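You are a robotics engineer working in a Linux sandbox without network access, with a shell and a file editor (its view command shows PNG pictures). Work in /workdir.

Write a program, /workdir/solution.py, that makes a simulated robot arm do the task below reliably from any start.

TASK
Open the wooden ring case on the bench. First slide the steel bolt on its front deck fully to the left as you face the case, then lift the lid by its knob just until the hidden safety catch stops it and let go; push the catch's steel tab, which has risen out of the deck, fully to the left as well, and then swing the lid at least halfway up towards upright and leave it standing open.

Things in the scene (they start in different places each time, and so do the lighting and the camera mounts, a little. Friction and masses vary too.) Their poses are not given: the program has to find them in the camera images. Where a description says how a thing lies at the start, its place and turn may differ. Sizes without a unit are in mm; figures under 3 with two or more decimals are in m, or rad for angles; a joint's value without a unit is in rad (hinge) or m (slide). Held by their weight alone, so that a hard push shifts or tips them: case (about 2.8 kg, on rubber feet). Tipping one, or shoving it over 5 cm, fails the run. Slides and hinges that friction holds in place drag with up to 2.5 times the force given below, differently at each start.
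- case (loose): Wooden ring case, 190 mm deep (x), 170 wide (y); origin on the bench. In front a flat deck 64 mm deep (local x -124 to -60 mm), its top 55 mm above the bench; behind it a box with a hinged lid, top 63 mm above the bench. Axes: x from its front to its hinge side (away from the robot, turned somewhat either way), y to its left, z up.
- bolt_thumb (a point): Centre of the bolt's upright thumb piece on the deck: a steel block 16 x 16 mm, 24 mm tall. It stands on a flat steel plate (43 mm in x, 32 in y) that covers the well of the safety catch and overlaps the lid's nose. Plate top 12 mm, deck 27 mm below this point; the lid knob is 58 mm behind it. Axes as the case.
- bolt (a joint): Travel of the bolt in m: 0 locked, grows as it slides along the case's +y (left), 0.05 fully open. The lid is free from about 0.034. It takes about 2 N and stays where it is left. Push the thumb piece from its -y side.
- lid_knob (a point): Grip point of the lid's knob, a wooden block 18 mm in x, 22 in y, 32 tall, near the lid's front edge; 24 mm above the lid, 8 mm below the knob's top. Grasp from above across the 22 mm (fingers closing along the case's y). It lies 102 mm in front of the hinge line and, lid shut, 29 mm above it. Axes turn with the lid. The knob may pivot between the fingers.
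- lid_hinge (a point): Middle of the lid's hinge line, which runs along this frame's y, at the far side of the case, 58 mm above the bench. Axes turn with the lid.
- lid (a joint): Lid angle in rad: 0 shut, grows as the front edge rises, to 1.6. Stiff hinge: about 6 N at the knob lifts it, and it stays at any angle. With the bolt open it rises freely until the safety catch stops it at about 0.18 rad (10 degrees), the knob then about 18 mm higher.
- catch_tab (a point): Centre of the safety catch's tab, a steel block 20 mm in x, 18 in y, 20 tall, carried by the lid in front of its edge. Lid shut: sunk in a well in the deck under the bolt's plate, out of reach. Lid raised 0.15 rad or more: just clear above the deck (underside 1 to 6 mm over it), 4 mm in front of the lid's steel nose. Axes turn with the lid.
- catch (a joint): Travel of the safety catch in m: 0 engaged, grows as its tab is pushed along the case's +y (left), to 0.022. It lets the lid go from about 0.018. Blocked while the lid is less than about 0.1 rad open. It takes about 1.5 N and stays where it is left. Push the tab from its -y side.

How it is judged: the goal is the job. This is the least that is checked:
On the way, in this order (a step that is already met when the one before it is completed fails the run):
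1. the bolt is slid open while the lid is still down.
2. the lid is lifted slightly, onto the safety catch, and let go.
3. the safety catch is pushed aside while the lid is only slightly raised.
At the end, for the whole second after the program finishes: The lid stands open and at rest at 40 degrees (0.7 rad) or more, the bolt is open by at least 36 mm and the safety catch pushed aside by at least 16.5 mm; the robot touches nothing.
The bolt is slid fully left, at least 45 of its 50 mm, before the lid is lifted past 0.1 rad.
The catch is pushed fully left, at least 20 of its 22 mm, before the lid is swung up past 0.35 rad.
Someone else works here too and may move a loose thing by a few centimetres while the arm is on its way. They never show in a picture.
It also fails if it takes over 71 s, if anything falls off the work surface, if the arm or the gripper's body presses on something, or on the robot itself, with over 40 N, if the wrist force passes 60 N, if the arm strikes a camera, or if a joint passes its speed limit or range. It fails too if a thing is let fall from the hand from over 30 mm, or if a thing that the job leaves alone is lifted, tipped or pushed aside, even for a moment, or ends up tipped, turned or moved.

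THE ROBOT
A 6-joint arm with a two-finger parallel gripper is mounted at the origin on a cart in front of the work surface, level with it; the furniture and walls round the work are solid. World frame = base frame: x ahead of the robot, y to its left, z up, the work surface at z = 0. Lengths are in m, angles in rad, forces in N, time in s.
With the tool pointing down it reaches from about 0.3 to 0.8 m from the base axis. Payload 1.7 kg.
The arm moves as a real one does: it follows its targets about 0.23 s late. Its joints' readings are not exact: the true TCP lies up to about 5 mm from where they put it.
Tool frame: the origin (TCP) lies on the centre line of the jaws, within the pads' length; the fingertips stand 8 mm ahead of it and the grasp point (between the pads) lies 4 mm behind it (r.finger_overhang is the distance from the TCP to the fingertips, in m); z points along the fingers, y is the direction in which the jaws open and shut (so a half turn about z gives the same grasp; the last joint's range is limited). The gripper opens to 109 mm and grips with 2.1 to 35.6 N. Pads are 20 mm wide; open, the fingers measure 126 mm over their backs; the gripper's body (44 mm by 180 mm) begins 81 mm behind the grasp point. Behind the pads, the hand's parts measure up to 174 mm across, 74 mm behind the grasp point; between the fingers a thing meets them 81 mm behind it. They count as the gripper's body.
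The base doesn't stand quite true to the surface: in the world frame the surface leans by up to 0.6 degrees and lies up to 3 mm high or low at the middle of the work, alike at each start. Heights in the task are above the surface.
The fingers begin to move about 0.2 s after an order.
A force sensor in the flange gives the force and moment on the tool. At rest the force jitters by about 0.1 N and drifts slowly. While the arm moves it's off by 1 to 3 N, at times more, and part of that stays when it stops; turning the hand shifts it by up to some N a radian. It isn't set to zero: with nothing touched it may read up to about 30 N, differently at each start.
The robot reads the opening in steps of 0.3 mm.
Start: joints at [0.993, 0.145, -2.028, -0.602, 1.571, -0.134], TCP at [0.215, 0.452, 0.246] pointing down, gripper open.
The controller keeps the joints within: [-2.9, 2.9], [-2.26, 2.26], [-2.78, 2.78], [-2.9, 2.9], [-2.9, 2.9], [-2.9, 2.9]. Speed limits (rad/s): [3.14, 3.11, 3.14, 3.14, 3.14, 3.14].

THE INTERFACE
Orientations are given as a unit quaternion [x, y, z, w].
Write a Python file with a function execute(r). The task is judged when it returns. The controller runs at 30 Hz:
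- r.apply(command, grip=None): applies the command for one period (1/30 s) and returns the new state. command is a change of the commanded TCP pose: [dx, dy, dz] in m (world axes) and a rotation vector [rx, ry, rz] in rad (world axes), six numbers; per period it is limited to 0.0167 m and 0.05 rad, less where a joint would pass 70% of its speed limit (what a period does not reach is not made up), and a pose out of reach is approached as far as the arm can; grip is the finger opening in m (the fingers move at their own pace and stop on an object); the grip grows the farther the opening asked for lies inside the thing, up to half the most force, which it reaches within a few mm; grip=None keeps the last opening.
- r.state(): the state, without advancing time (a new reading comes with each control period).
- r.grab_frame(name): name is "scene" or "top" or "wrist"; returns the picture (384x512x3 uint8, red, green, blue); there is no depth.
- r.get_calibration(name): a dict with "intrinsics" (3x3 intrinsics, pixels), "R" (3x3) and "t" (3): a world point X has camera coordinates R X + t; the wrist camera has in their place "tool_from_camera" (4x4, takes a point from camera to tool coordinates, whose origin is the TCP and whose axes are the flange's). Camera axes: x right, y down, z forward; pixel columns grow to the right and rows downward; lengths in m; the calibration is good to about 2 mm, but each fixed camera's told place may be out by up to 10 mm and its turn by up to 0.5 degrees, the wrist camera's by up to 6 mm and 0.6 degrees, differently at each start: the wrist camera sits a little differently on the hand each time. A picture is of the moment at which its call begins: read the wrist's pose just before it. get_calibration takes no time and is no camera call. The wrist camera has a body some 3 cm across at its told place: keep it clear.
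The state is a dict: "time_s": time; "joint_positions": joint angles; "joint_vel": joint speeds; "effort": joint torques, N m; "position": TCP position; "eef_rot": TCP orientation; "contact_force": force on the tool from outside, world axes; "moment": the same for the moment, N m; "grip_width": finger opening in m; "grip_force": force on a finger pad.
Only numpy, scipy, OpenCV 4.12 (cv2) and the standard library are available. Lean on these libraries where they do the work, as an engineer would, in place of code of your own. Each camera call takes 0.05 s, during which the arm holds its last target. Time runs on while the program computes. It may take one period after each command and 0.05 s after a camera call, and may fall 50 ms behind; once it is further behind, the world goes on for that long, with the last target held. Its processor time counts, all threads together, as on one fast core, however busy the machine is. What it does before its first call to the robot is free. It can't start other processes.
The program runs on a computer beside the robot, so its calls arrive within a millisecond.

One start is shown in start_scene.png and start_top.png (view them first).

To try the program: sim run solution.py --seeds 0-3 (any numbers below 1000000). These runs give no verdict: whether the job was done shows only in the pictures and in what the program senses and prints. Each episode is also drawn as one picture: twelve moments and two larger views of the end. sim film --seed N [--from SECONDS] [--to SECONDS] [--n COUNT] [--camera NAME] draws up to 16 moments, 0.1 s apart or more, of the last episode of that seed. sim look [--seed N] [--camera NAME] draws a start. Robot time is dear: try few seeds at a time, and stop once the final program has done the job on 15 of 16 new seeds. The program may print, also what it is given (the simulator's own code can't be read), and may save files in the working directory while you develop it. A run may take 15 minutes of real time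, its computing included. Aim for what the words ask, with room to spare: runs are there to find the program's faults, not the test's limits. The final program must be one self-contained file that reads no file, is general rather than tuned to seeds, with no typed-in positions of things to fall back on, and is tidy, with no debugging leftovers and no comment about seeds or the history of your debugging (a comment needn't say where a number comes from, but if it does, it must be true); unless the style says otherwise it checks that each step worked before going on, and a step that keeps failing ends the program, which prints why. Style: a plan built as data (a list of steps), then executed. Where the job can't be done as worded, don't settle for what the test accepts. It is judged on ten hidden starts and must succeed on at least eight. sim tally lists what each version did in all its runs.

View /workdir/start_scene.png

View /workdir/start_top.png

```bash
cd /workdir; ls -la; sim --help; sim run --help; sim look --help; sim film --help; nproc; python3 --version
```

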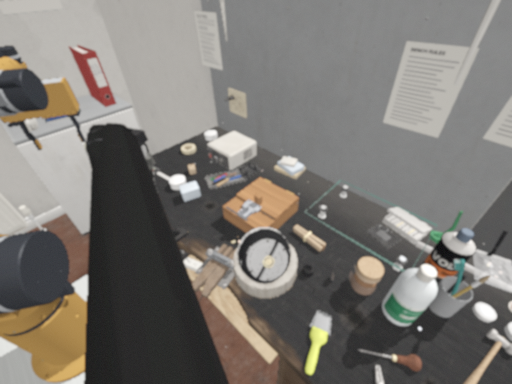

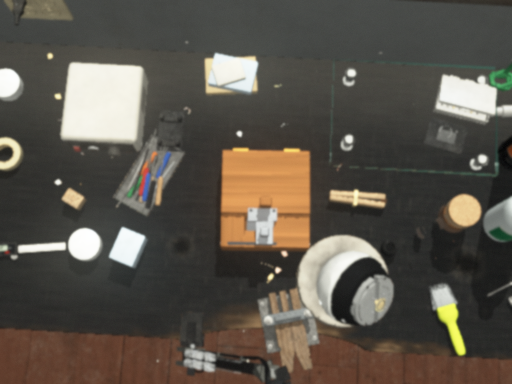

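```text
total 516
drwxr-xr-x  3 agent agent   4096 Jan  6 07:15 .
drwxr-xr-x 23 root  root    4096 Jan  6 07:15 ..
drwxr-xr-x  2 agent agent   4096 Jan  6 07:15 pics
-rw-r--r--  1 agent agent 265930 Jan  1  1970 start_scene.png
-rw-r--r--  1 agent agent 248440 Jan  1  1970 start_top.png
usage: sim [-h] {run,look,film,tally} ...

positional arguments:
  {run,look,film,tally}

options:
  -h, --help            show this help message and exit
usage: sim run [-h] [--seeds SEEDS] [--film] program

positional arguments:
  program

options:
  -h, --help     show this help message and exit
  --seeds SEEDS
  --film
usage: sim look [-h] [--seed SEED] [--camera CAMERA]

options:
  -h, --help       show this help message and exit
  --seed SEED
  --camera CAMERA
usage: sim film [-h] [--seed SEED] [--from START] [--to STOP] [--n N]
                [--camera CAMERA]

options:
  -h, --help       show this help message and exit
  --seed SEED
  --from START
  --to STOP
  --n N
  --camera CAMERA
4
Python 3.13.15
```

```bash
cd /workdir; for s in 0 1 2 3 4 5; do sim look --seed $s --camera top; done; sim look --seed 0 --camera wrist; sim look --seed 1;  ls pics; python3 -c "import cv2, scipy, numpy; print(cv2.__version__, scipy.__version__, numpy.__version__)"; python3 -c "import matplotlib"
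```

```text
picture: /workdir/pics/look_1.png
picture: /workdir/pics/look_2.png
picture: /workdir/pics/look_3.png
picture: /workdir/pics/look_4.png
picture: /workdir/pics/look_5.png
picture: /workdir/pics/look_6.png
picture: /workdir/pics/look_7.png
picture: /workdir/pics/look_8.png
look_1.png
look_2.png
look_3.png
look_4.png
look_5.png
look_6.png
look_7.png
look_8.png
4.12.0 1.16.1 2.3.5
Traceback (most recent call last):
  File "<string>", line 1, in <module>
    import matplotlib
ModuleNotFoundError: No module named 'matplotlib'
```

```bash
cd /workdir; python3 -c "
import cv2,numpy as np
im=[cv2.imread(f'pics/look_{i}.png') for i in range(1,9)]
print([i.shape for i in im])
im=[cv2.resize(i,(512,384)) for i in im]
cv2.imwrite('m.png',np.vstack([np.hstack(im[0:3]),np.hstack(im[3:6]),np.hstack(im[6:8]+[im[0]*0])]))"
```

View /workdir/m.png

```text
[(384, 512, 3), (384, 512, 3), (384, 512, 3), (384, 512, 3), (384, 512, 3), (384, 512, 3), (384, 512, 3), (384, 512, 3)]
```

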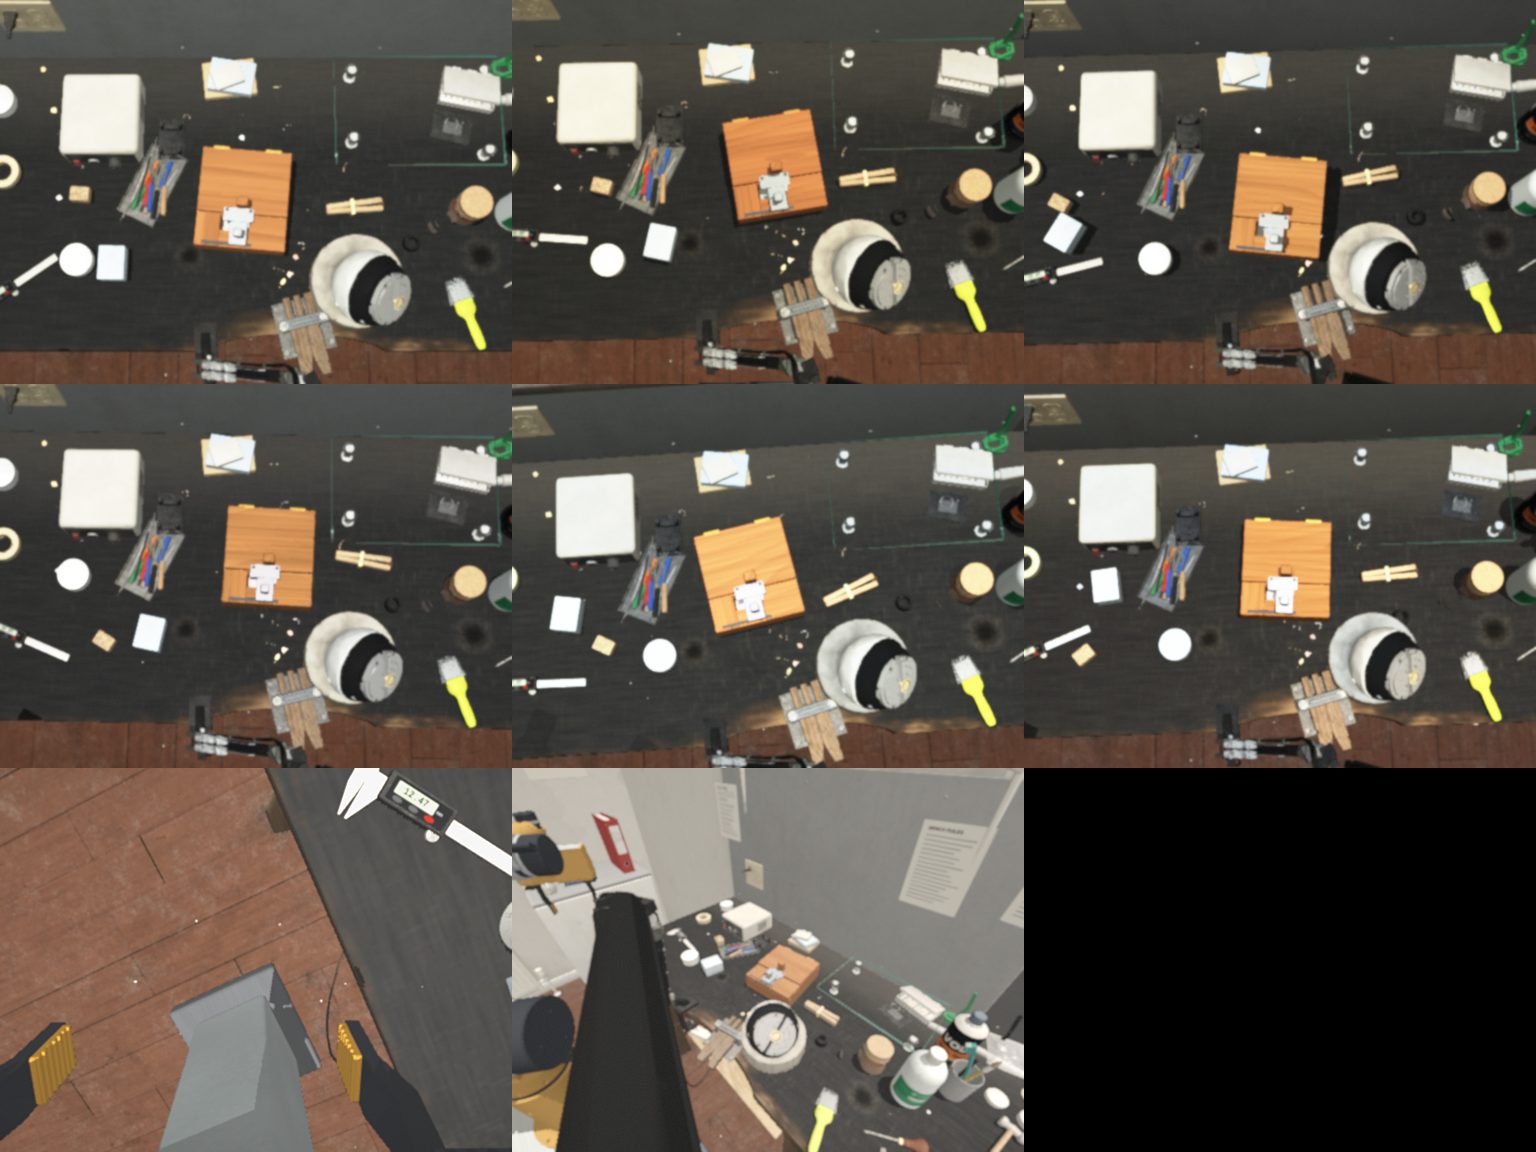

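```bash
cd /workdir; mkdir -p d; cat > p0.py <<'E'
import numpy as np, pickle
def execute(r):
    np.set_printoptions(precision=4,suppress=True)
    print(r.state(), r.finger_overhang, [a for a in dir(r) if a[0]!='_'])
    d={}
    for n in ('top','scene','wrist'):
        c=r.get_calibration(n); print(n,c)
        if 'R' in c: print('pos',-np.array(c['R']).T@np.array(c['t']))
        d[n]=(c,r.grab_frame(n))
    pickle.dump(d,open('d/p0.pkl','wb'))
E
sim run p0.py --seeds 0
```

```text
seed 0: ran (1.45 s)
  peaks (forces smoothed over 0.04 s; joint_speed as a share of its limit): {'wrist_N': 0.07, 'joint_speed': 0.0}
  printed:
    {'time_s': 0.0, 'joint_positions': array([ 0.993 ,  0.1456, -2.0291, -0.6019,  1.5708, -0.134 ]), 'joint_vel': array([ 0.0003, -0.0004, -0.0006, -0.0004, -0.0012, -0.0001]), 'effort': array([ -0.0156, -24.0457,  13.0112,  -3.239 ,  -0.0144,   0.0248]), 'position': array([0.2144, 0.4512, 0.2457]), 'eef_rot': array([ 0.8454,  0.5341, -0.0009,  0.0004]), 'contact_force': array([ 2.5898,  4.169 , -6.9314]), 'moment': array([ 0.0969, -0.1386, -0.0466]), 'grip_force': 0.0, 'grip_width': 0.10870300000000001} 0.008 ['PlanningError', 'apply', 'finger_overhang', 'get_calibration', 'grab_frame', 'state']
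    top {'intrinsics': array([[706.1517,   0.    , 252.7264],
           [  0.    , 706.1517, 192.1534],
           [  0.    ,   0.    ,   1.    ]]), 'R': array([[-0.007 , -1.    , -0.0035],
           [-0.977 ,  0.0076, -0.2131],
           [ 0.2132,  0.002 , -0.977 ]]), 't': array([0.0006, 0.6021, 1.2656])}
    pos [ 0.3185 -0.0064  1.3649]
    scene {'intrinsics': array([[254.7926,   0.    , 257.9495],
           [  0.    , 254.7926, 193.8984],
           [  0.    ,   0.    ,   1.    ]]), 'R': array([[ 0.7169, -0.6963, -0.0334],
           [-0.4764, -0.4543, -0.7527],
           [ 0.509 ,  0.5556, -0.6575]]), 't': array([-0.4298,  0.316 ,  0.6161])}
    pos [ 0.1451 -0.498   0.6286]
    wrist {'intrinsics': array([[425.4091,   0.    , 258.2741],
           [  0.    , 425.4091, 191.7396],
           [  0.    ,   0.    ,   1.    ]]), 'tool_from_camera': array([[ 0.0008, -0.9602, -0.2792,  0.0794],
           [ 1.    ,  0.0008,  0.    ,  0.0233],
           [ 0.0002, -0.2792,  0.9602, -0.1541],
           [ 0.    ,  0.    ,  0.    ,  1.    ]])}
1 run
```

```bash
cd /workdir; cat > lib.py <<'E'
import numpy as np, pickle, cv2
from scipy.spatial.transform import Rotation as Rot
def down(yaw,tilt=0): return Rot.from_euler('z',yaw)*Rot.from_euler('y',tilt)*Rot.from_euler('x',np.pi)
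class A:
    def __init__(s,r):
        s.r=r; st=r.state(); s.p=np.array(st['position']); s.R=Rot.from_quat(st['eef_rot']); s.shots=[]
    def step(s,p,R,g=None):
        st=s.r.apply(np.r_[p-s.p,(R*s.R.inv()).as_rotvec()],g); s.p=np.array(p); s.R=R; return st
    def move(s,p,R=None,v=0.2,w=0.8,g=None):
        R=s.R if R is None else R; p=np.array(p); p0,R0=s.p,s.R; rv=(R*R0.inv()).as_rotvec()
        n=int(max(np.linalg.norm(p-p0)/v,np.linalg.norm(rv)/w,0.3)*45)
        for i in range(1,n+1):
            u=i/n; u=u*u*(3-2*u); s.step(p0+u*(p-p0),Rot.from_rotvec(u*rv)*R0,g)
    def wait(s,t,g=None):
        for i in range(int(t*30)): s.step(s.p,s.R,g)
    def shot(s,n='wrist'):
        st=s.r.state(); s.shots.append((n,st,s.r.get_calibration(n),s.r.grab_frame(n)))
def coarse(r):
    im=r.grab_frame('top'); c=r.get_calibration('top')
    h=cv2.cvtColor(im,cv2.COLOR_RGB2HSV)
    m=cv2.inRange(h,(7,110,130),(22,255,255)); m=cv2.morphologyEx(m,cv2.MORPH_CLOSE,np.ones((5,5)))
    cs,_=cv2.findContours(m,cv2.RETR_EXTERNAL,cv2.CHAIN_APPROX_NONE); k=max(cs,key=cv2.contourArea)[:,0]
    d=np.c_[k,np.ones(len(k))]@np.linalg.inv(c['intrinsics']).T@c['R']; o=-c['R'].T@c['t']
    P=o+d*((0.06-o[2])/d[:,2:])
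    ce,sz,an=cv2.minAreaRect(P[:,:2].astype(np.float32)*1000); yaw=np.radians((an+45)%90-45)
    print(ce,sz,yaw)
    return np.r_[np.array(ce)/1000+0.029*np.array([np.cos(yaw),np.sin(yaw)]),0],yaw
E
cat lib.py > p1.py; cat >> p1.py <<'E'
def execute(r):
    np.set_printoptions(precision=4,suppress=True)
    a=A(r); o,yaw=coarse(r); a.shot('top'); a.shot('scene'); a.shot()
    W=lambda *p: o+Rot.from_euler('z',yaw).apply(p)
    a.move([0.3,0.4,0.33])
    for p,y,g in [((-0.06,0,0.3),0,0.109),((-0.06,0,0.22),0,0.03),((-0.09,0,0.16),0,0.06),((-0.09,0.0,0.16),0,0.0),((-0.09,0.06,0.24),0.9,0.109),((-0.09,-0.02,0.26),-0.9,0.109),((-0.12,-0.15,0.33),0,0.109)]:
        a.move(W(*p),down(yaw+y),g=g); a.wait(1.2); a.shot(); st=r.state(); print(st['time_s'],a.p-st['position'],st['contact_force'],st['joint_positions'],st['grip_width'])
        if g==0: a.shot('scene')
    pickle.dump((o,yaw,a.shots),open('d/p1.pkl','wb'))
E
sim run p1.py --seeds 0; python3 -c "
import pickle,cv2,numpy as np
o,y,s=pickle.load(open('d/p1.pkl','rb'))
im=[x[3][...,::-1] for x in s[3:]]+[s[1][3][...,::-1]]
cv2.imwrite('m.png',np.vstack([np.hstack(im[i:i+3]) for i in (0,3,6)]))"
```

View /workdir/m.png

```text
seed 0: stopped at 8.28 s: the arm or the gripper's body pressed on something with over 40 N (arm forearm on work_lamp_c6) (8.28 s)
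  peaks (forces smoothed over 0.04 s; joint_speed as a share of its limit): {'wrist_N': 1.91, 'joint_speed': 0.2}
  printed:
    (594.069580078125, 14.784927368164062) (171.563720703125, 196.74974060058594) -0.09384540259859372
    5.8833 [-0.0002 -0.0004 -0.0008] [ 8.401  -2.2568 -7.2302] [-0.0866  0.2356 -1.7033 -0.3701  1.5705  0.0072] 0.10870300000000001
    7.7 [-0.0003 -0.0004 -0.0008] [ 8.9096 -1.9099 -7.0593] [-0.0867  0.3451 -1.8642 -0.6405  1.5705  0.0072] 0.029886000000000003
seed 0 drawn, picture: /workdir/pics/film_2_0.png
1 run
Traceback (most recent call last):
  File "<string>", line 3, in <module>
    o,y,s=pickle.load(open('d/p1.pkl','rb'))
                      ~~~~^^^^^^^^^^^^^^^^^
FileNotFoundError: [Errno 2] No such file or directory: 'd/p1.pkl'
```

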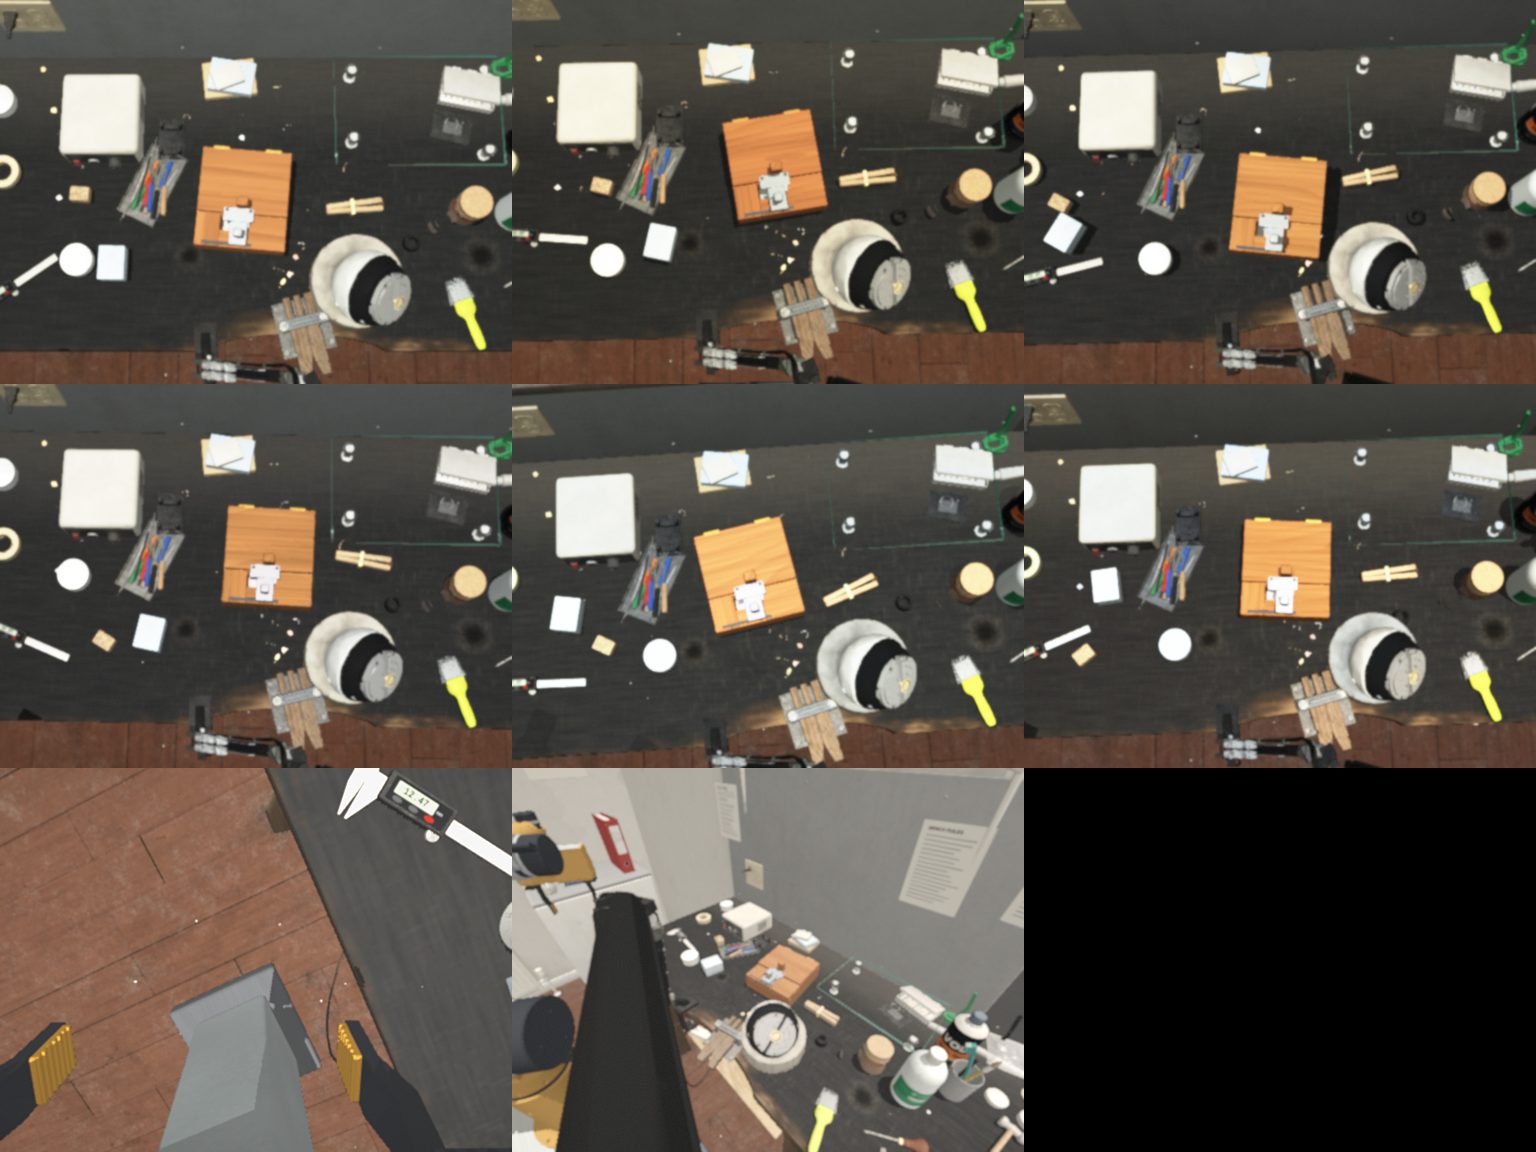

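View /workdir/pics/film_2_0.png

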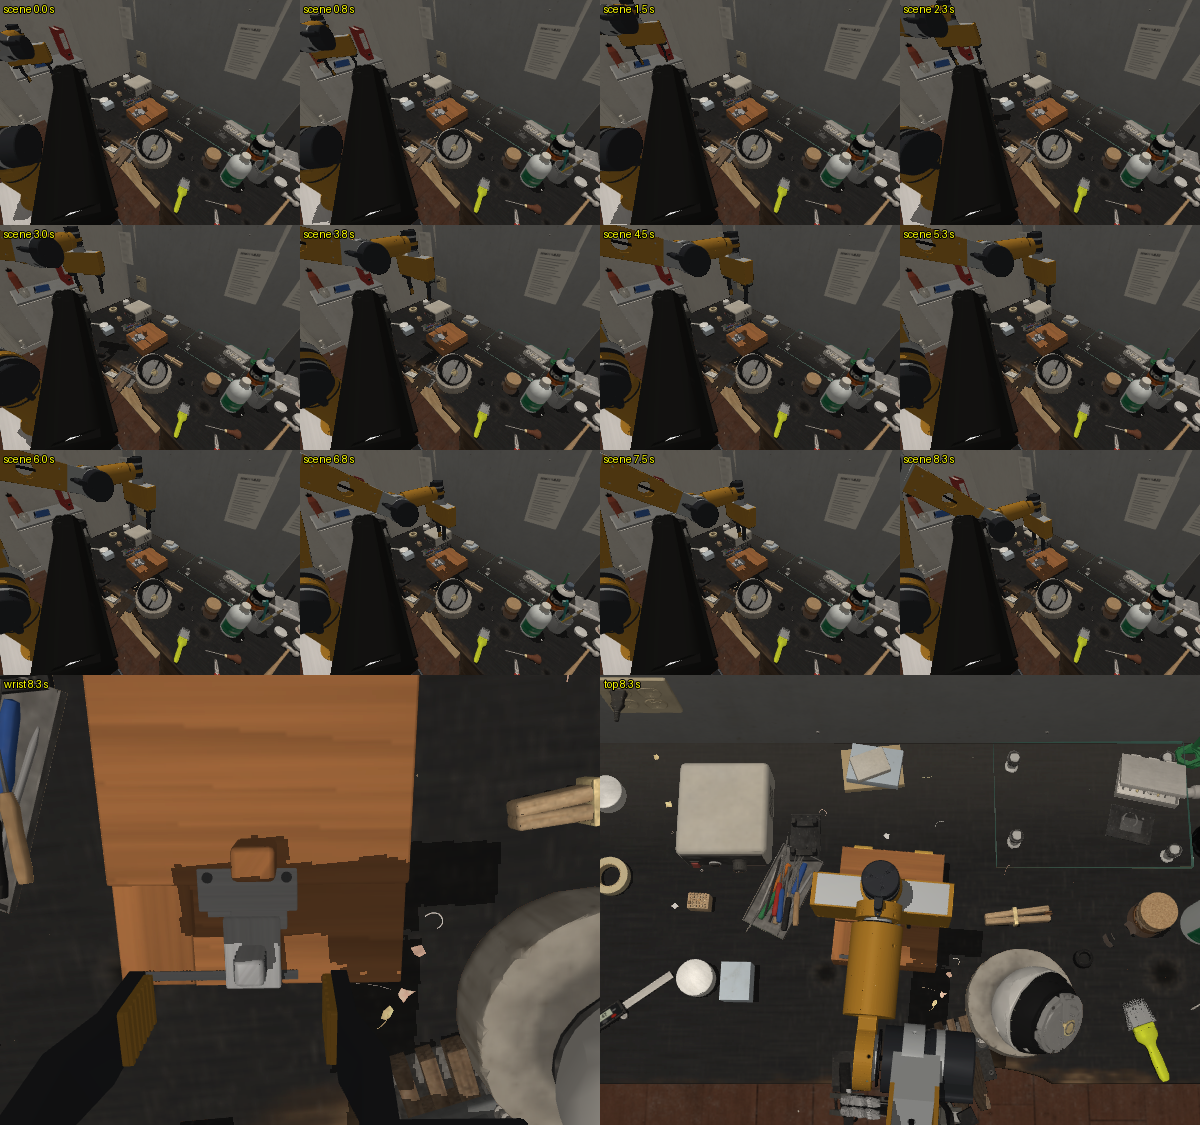

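```bash
cd /workdir; cat lib.py > p1.py; cat >> p1.py <<'E'
def execute(r):
    np.set_printoptions(precision=4,suppress=True)
    a=A(r); o,yaw=coarse(r); a.shot('top'); a.shot('scene'); a.shot()
    log=[]; ap=r.apply
    st0=a.step
    def step(p,R,g=None):
        s=st0(p,R,g); log.append(s); return s
    a.step=step
    W=lambda *p: o+Rot.from_euler('z',yaw).apply(p)
    def go(p,R,g=None):
        a.move(p,R,g=g); a.wait(0.8); a.shot(); st=r.state(); print(st['time_s'],a.p-st['position'],st['contact_force'],st['joint_positions'],st['grip_width'])
        pickle.dump((o,yaw,a.shots,log),open('d/p1.pkl','wb'))
    go([0.3,0.38,0.38],Rot.from_euler('x',-0.8)*down(0.9))
    go([0.42,0.25,0.4],Rot.from_euler('x',-0.5)*down(0.5,0.4))
    go([0.5,0.05,0.42],down(0.0,0.6))
    go([0.5,-0.12,0.45],down(-0.2,0.7))
    go(W(-0.07,0,0.28),down(yaw,0.0),0.06)
    go(W(-0.07,0,0.22),down(yaw,0.3),0.03)
    go(W(-0.07,0,0.17),down(yaw,0.5),0.0)
    a.shot('scene');a.shot('top')
    pickle.dump((o,yaw,a.shots,log),open('d/p1.pkl','wb'))
E
sim run p1.py --seeds 0; python3 -c "
import pickle,cv2,numpy as np
o,y,s,l=pickle.load(open('d/p1.pkl','rb'))
im=[x[3][...,::-1] for x in s[3:]]; im+=[im[0]*0]*9
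cv2.imwrite('m.png',np.vstack([np.hstack(im[i:i+3]) for i in (0,3,6)]))"
```

View /workdir/m.png

```text
seed 0: ran (15.92 s)
  peaks (forces smoothed over 0.04 s; joint_speed as a share of its limit): {'wrist_N': 0.75, 'joint_speed': 0.52}
  printed:
    (594.069580078125, 14.784927368164062) (171.563720703125, 196.74974060058594) -0.09384540259859372
    2.5833 [-0.0002 -0.0004 -0.0009] [  3.9021   1.6075 -13.1896] [ 0.9511  0.4983 -0.8121  0.9557  1.1404  0.2085] 0.10870300000000001
    4.7667 [-0.0002 -0.0004 -0.0009] [  5.4953  -0.779  -12.6478] [ 0.5504  0.579  -0.5844  1.1074  1.2259  0.2698] 0.10870300000000001
    7.2167 [-0.0002 -0.0005 -0.0009] [  6.1503  -0.4662 -11.5735] [-0.0262  0.5825 -0.4765  1.1095  1.5557 -0.0218] 0.10870300000000001
    9.3333 [ 0.02   -0.0058  0.0197] [  6.6038  -2.3501 -11.6801] [-0.3315  0.7973 -0.      1.4469  1.4851 -0.1055] 0.10870300000000001
    11.85 [ 0.0199 -0.0057  0.0196] [ 8.8448 -2.5128 -6.9486] [-0.0784  0.2042 -1.9152 -0.5705  1.5671  0.0127] 0.06006500000000001
    13.2333 [ 0.02   -0.0064  0.0196] [ 8.9029 -2.236  -9.0884] [-0.0787  0.3921 -1.6798 -0.2235  1.5711  0.0109] 0.029886000000000003
    14.5167 [ 0.02   -0.0057  0.0195] [  7.0795  -2.1912 -10.3445] [-0.0809  0.5637 -1.5066 -0.0218  1.5734  0.0088] 0.000586
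seed 0 drawn, picture: /workdir/pics/film_3_0.png
1 run
```

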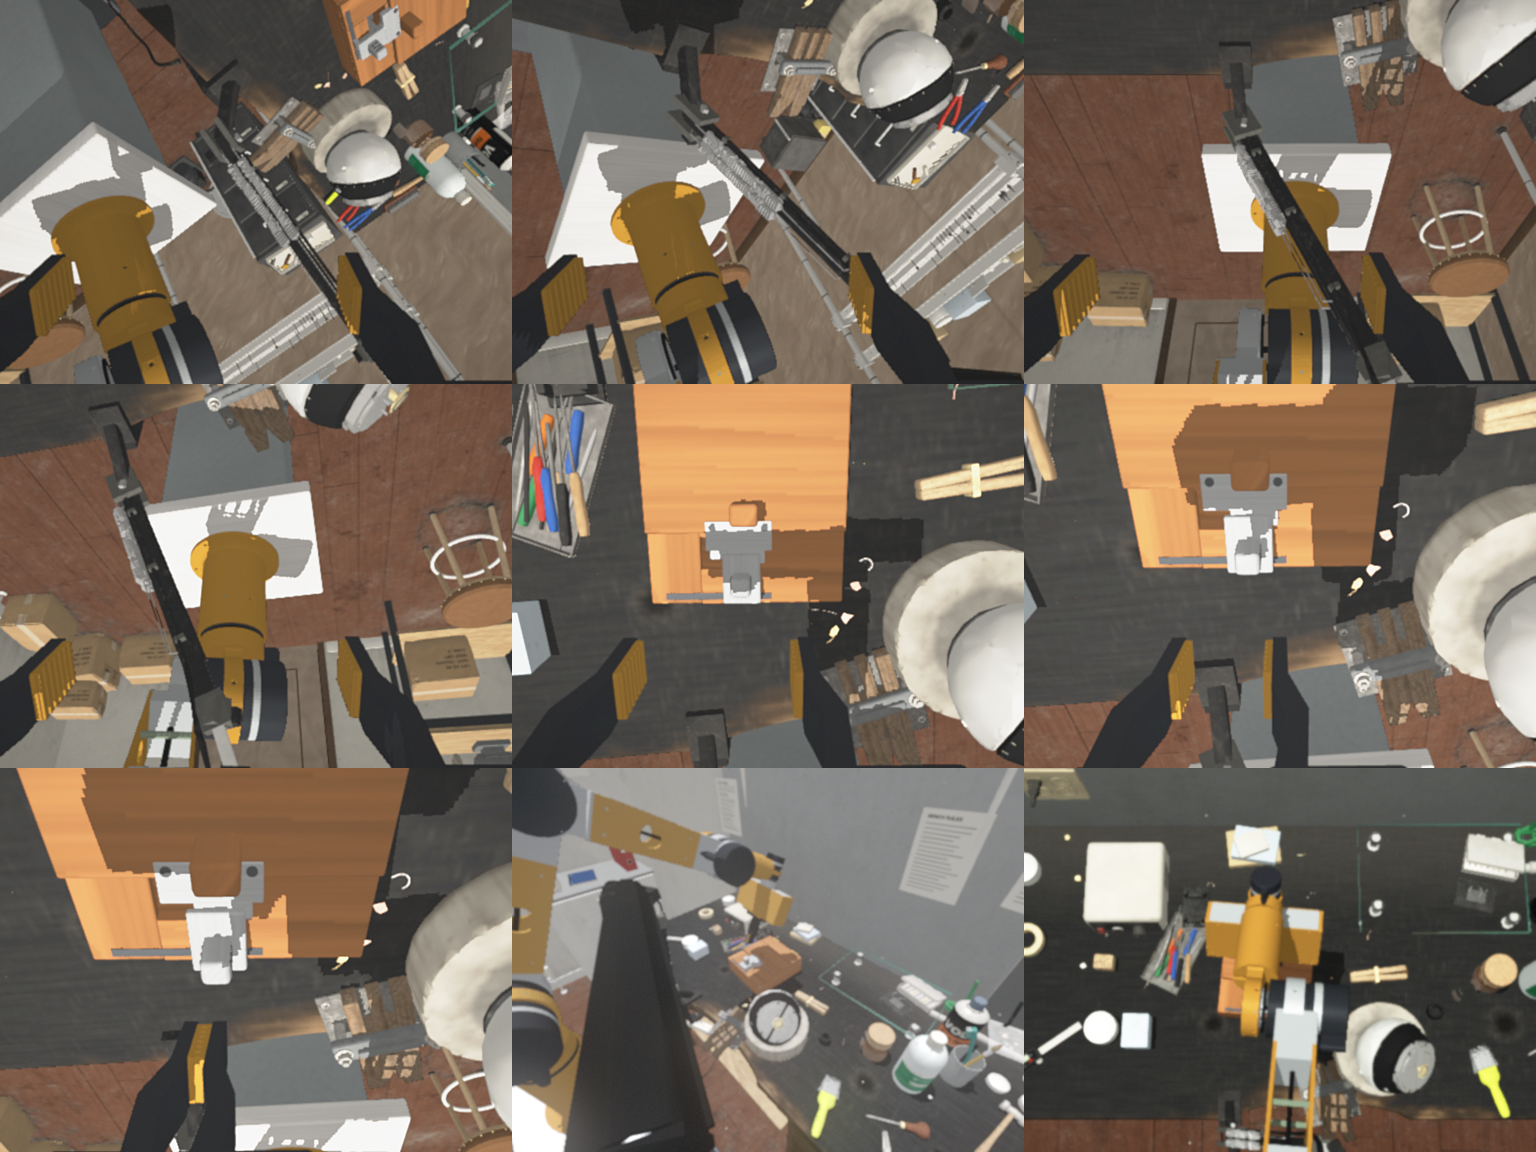

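```bash
cd /workdir; cat > kin.py <<'E'
import pickle,numpy as np,cv2
from scipy.optimize import least_squares
from scipy.spatial.transform import Rotation as Rot
np.set_printoptions(precision=4,suppress=True)
o,yaw,S,L=pickle.load(open('d/p1.pkl','rb'))
Q=np.array([s['joint_positions'] for s in L]);P=np.array([s['position'] for s in L]);Z=Rot.from_quat([s['eef_rot'] for s in L]).as_matrix()[:,:,2]
def fk(x,Q,Z):
    d1,a2,a3,a4,off,Lt=x
    t2=Q[:,1];t3=t2-Q[:,2];t4=t3+Q[:,3]
    r=a2*np.sin(t2)+a3*np.sin(t3)+a4*np.sin(t4); z=d1+a2*np.cos(t2)+a3*np.cos(t3)+a4*np.cos(t4)
    c,s=np.cos(Q[:,0]),np.sin(Q[:,0])
    return np.c_[r*c-off*s,r*s+off*c,z]+Lt*Z
f=least_squares(lambda x:(fk(x,Q,Z)-P).ravel(),[.2,.4,.3,.15,.07,.2]);print(f.x,np.abs(f.fun).max())
def cam(s):
    n,st,c,im=s
    if n!='wrist': return c['intrinsics'],c['R'].T,-c['R'].T@c['t']
    R=Rot.from_quat(st['eef_rot']).as_matrix();T=c['tool_from_camera']
    return c['intrinsics'],R@T[:3,:3],R@T[:3,3]+st['position']
def tri(obs):
    A=np.zeros((3,3));b=np.zeros(3);ls=[]
    for i,u,v in obs:
        K,R,t=cam(S[i]);d=R@np.linalg.inv(K)@[u,v,1];d/=np.linalg.norm(d);M=np.eye(3)-np.outer(d,d);A+=M;b+=M@t;ls.append((M,t))
    X=np.linalg.solve(A,b);return X,np.array([np.linalg.norm(M@(X-t)) for M,t in ls])
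if __name__=='__main__':
    print('lamp foot',tri([(3,215,140),(4,180,112),(5,219,125),(6,125,103)]))
    print('lamp elbow',tri([(5,355,365),(6,212,325),(1,118,140)]))
    print('ball top',tri([(0,390,291),(1,268,262)]))
    cv2.imwrite('m.png',np.vstack([np.hstack([cv2.resize(S[i][3][...,::-1],None,fx=1.6,fy=1.6) for i in r]) for r in ((1,5),(6,3))]))
E
python3 kin.py
```

View /workdir/m.png

```text
[0.2706 0.3608 0.2908 0.2038 0.0668 0.2164] 3.3306690738754696e-16
lamp foot (array([0.2699, 0.0814, 0.0748]), array([0.0071, 0.0043, 0.0027, 0.0051]))
lamp elbow (array([ 0.2514, -0.0487,  0.3902]), array([0.0166, 0.014 , 0.0288]))
ball top (array([ 0.4082, -0.2454,  0.0886]), array([0.0063, 0.0063]))
```

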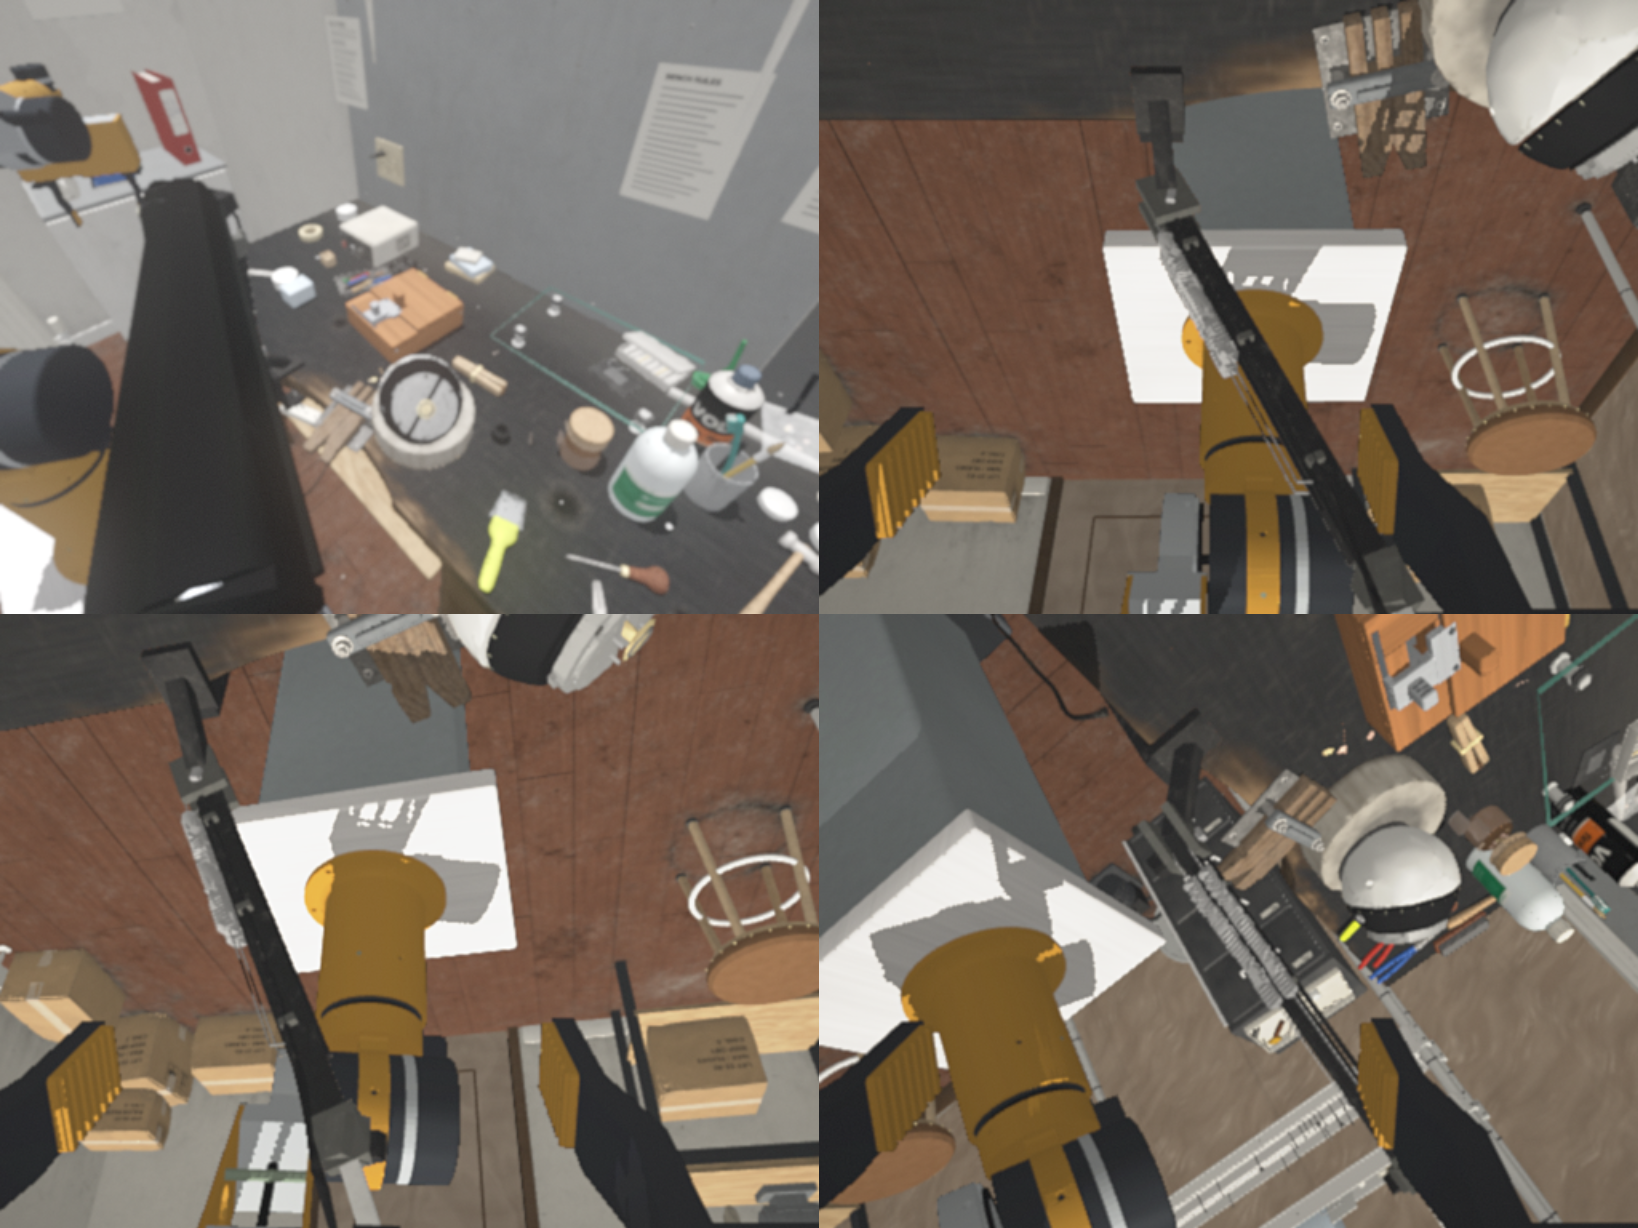

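```bash
cd /workdir; sim film --seed 0 --camera xx; cat > ik.py <<'E'
import numpy as np
from scipy.spatial.transform import Rotation as Rot
D1,A2,A3,A4,OFF,LT=0.2706,0.3608,0.2908,0.2038,0.0668,0.2164
def ik(p,R):
    z=R.as_matrix()[:,2]; w=np.array(p)-LT*z
    q1=np.arctan2(w[1],w[0])-np.arcsin(OFF/np.hypot(w[0],w[1]))
    er=np.array([np.cos(q1),np.sin(q1),0]); el=np.array([-er[1],er[0],0])
    t4=np.pi/2+np.arctan2(-z@er,-z[2])
    r4=w@er-A4*np.sin(t4); z4=w[2]-A4*np.cos(t4)-D1; d=np.hypot(r4,z4)
    t2=np.arctan2(r4,z4)-np.arccos((A2**2+d*d-A3**2)/(2*A2*d))
    t3=np.arctan2(r4-A2*np.sin(t2),z4-A2*np.cos(t2))
    return np.array([q1,t2,t2-t3,t4-t3,np.arccos(-z@el)])
def look(eye,tgt,up):
    z=np.array(tgt)-eye; z/=np.linalg.norm(z); y=-np.array(up,float); y-=z*(y@z); y/=np.linalg.norm(y); x=np.cross(y,z)
    T=np.array([[0,-0.9602,-0.2792,0.0794],[1,0,0,0.0233],[0,-0.2792,0.9602,-0.1541]])
    R=np.c_[x,y,z]@T[:,:3].T
    return np.array(eye)-R@T[:,3],Rot.from_matrix(R)
if __name__=='__main__':
    np.set_printoptions(precision=3,suppress=True)
    for e,t in [((0.35,0.45,0.6),(0.22,-0.1,0.35)),((0.55,0.3,0.6),(0.22,-0.1,0.35)),((0.42,0.2,0.8),(0.22,-0.12,0.4)),((0.62,0.1,0.55),(0.22,-0.1,0.33)),((0.65,0.15,0.45),(0.22,-0.1,0.3)),((0.45,-0.02,0.78),(0.22,-0.12,0.4))]:
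        p,R=look(np.array(e),t,(1,0.3,0)); print(p,R.as_quat(),ik(p,R))
E
python3 ik.py
```

```text
[0.279 0.313 0.517] [ 0.847  0.074 -0.005  0.526] [0.973   nan   nan   nan 0.978]
[0.422 0.208 0.525] [ 0.881  0.013 -0.192  0.431] [0.541   nan   nan   nan 1.062]
[0.323 0.12  0.678] [ 0.948  0.103 -0.083  0.288] [0.454   nan   nan   nan 1.09 ]
[0.459 0.058 0.495] [ 0.908  0.067 -0.358  0.208] [0.138   nan   nan   nan 1.228]
[0.487 0.1   0.411] [ 0.861 -0.018 -0.371  0.347] [0.247   nan   nan   nan 1.15 ]
[ 0.33  -0.042  0.654] [ 0.979  0.138 -0.14   0.06 ] [-0.195    nan    nan    nan  1.367]
refused: cameras: scene, top, wrist
/workdir/ik.py:10: RuntimeWarning: invalid value encountered in arccos
  t2=np.arctan2(r4,z4)-np.arccos((A2**2+d*d-A3**2)/(2*A2*d))
```

```bash
cd /workdir; cat > t.py <<'E'
from ik import *
import warnings; warnings.simplefilter('ignore')
np.set_printoptions(precision=3,suppress=True)
for x in (0.2,0.3,0.4,0.5):
  for y in (0.1,0.25,0.4):
    for z in (0.45,0.55,0.65):
        p,R=look(np.array([x,y,z]),(0.25,-0.1,0.33),(1,0.3,0)); q=ik(p,R)
        if np.isfinite(q).all(): print((x,y,z),p,q)
E
python3 t.py; sim film --seed 0 --camera top --from 5 --to 15 --n 6
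```

```text
(0.2, 0.1, 0.45) [ 0.2   -0.04   0.345] [ 0.433 -1.299 -2.75  -0.119  0.527]
(0.2, 0.1, 0.55) [ 0.191 -0.005  0.411] [ 0.414 -1.17  -2.368  0.142  0.813]
(0.2, 0.1, 0.65) [0.185 0.02  0.495] [ 0.389 -1.012 -2.001  0.337  0.994]
(0.2, 0.25, 0.45) [0.188 0.093 0.375] [ 0.996 -0.319 -1.881  1.007  0.636]
(0.2, 0.25, 0.55) [0.184 0.113 0.443] [ 0.994 -0.431 -1.703  0.974  0.74 ]
(0.2, 0.25, 0.65) [0.181 0.133 0.521] [ 0.988 -0.412 -1.419  1.03   0.84 ]
(0.2, 0.4, 0.45) [0.182 0.237 0.389] [ 1.188  0.23  -1.301  1.284  0.824]
(0.2, 0.4, 0.55) [0.18  0.25  0.463] [ 1.189  0.152 -1.083  1.344  0.863]
(0.2, 0.4, 0.65) [0.178 0.264 0.542] [ 1.188  0.196 -0.695  1.496  0.909]
(0.3, 0.1, 0.45) [ 0.229 -0.027  0.353] [ 0.363 -0.672 -2.247  0.393  0.642]
(0.3, 0.1, 0.55) [0.235 0.003 0.42 ] [ 0.306 -0.735 -2.056  0.356  0.896]
(0.3, 0.1, 0.65) [0.24  0.025 0.504] [ 0.263 -0.675 -1.755  0.472  1.065]
(0.3, 0.25, 0.45) [0.242 0.101 0.378] [ 0.78  -0.106 -1.691  0.991  0.705]
(0.3, 0.25, 0.55) [0.243 0.12  0.448] [ 0.77  -0.236 -1.544  0.937  0.806]
(0.3, 0.25, 0.65) [0.245 0.139 0.527] [ 0.755 -0.237 -1.274  0.99   0.905]
(0.3, 0.4, 0.45) [0.249 0.243 0.391] [ 1.     0.379 -1.084  1.337  0.838]
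(0.3, 0.4, 0.55) [0.249 0.256 0.466] [ 0.999  0.303 -0.87   1.382  0.88 ]
(0.3, 0.4, 0.65) [0.249 0.269 0.545] [ 0.996  0.387 -0.389  1.58   0.929]
(0.4, 0.1, 0.45) [0.276 0.003 0.373] [ 0.296 -0.18  -1.736  0.767  0.837]
(0.4, 0.1, 0.55) [0.289 0.019 0.441] [ 0.241 -0.314 -1.624  0.664  1.   ]
(0.4, 0.1, 0.65) [0.301 0.035 0.521] [ 0.201 -0.306 -1.369  0.725  1.128]
(0.4, 0.25, 0.45) [0.303 0.12  0.385] [ 0.632  0.174 -1.351  1.108  0.811]
(0.4, 0.25, 0.55) [0.307 0.134 0.457] [ 0.618  0.044 -1.217  1.055  0.895]
(0.4, 0.25, 0.65) [0.313 0.149 0.537] [ 0.6    0.044 -0.93   1.123  0.981]
(0.4, 0.4, 0.45) [0.319 0.256 0.394] [ 0.85   0.631 -0.662  1.511  0.881]
(0.4, 0.4, 0.55) [0.32  0.266 0.471] [ 0.848  0.615 -0.331  1.616  0.922]
(0.5, 0.1, 0.45) [0.349 0.031 0.394] [ 0.235  0.223 -1.197  1.07   0.994]
(0.5, 0.1, 0.55) [0.361 0.037 0.465] [ 0.189  0.098 -1.084  0.998  1.101]
(0.5, 0.1, 0.65) [0.374 0.046 0.542] [ 0.158  0.114 -0.795  1.076  1.191]
(0.5, 0.25, 0.45) [0.375 0.142 0.394] [ 0.526  0.513 -0.826  1.35   0.913]
(0.5, 0.25, 0.55) [0.38  0.151 0.47 ] [ 0.51   0.415 -0.65   1.332  0.983]
picture: /workdir/pics/part_0_0.png
```

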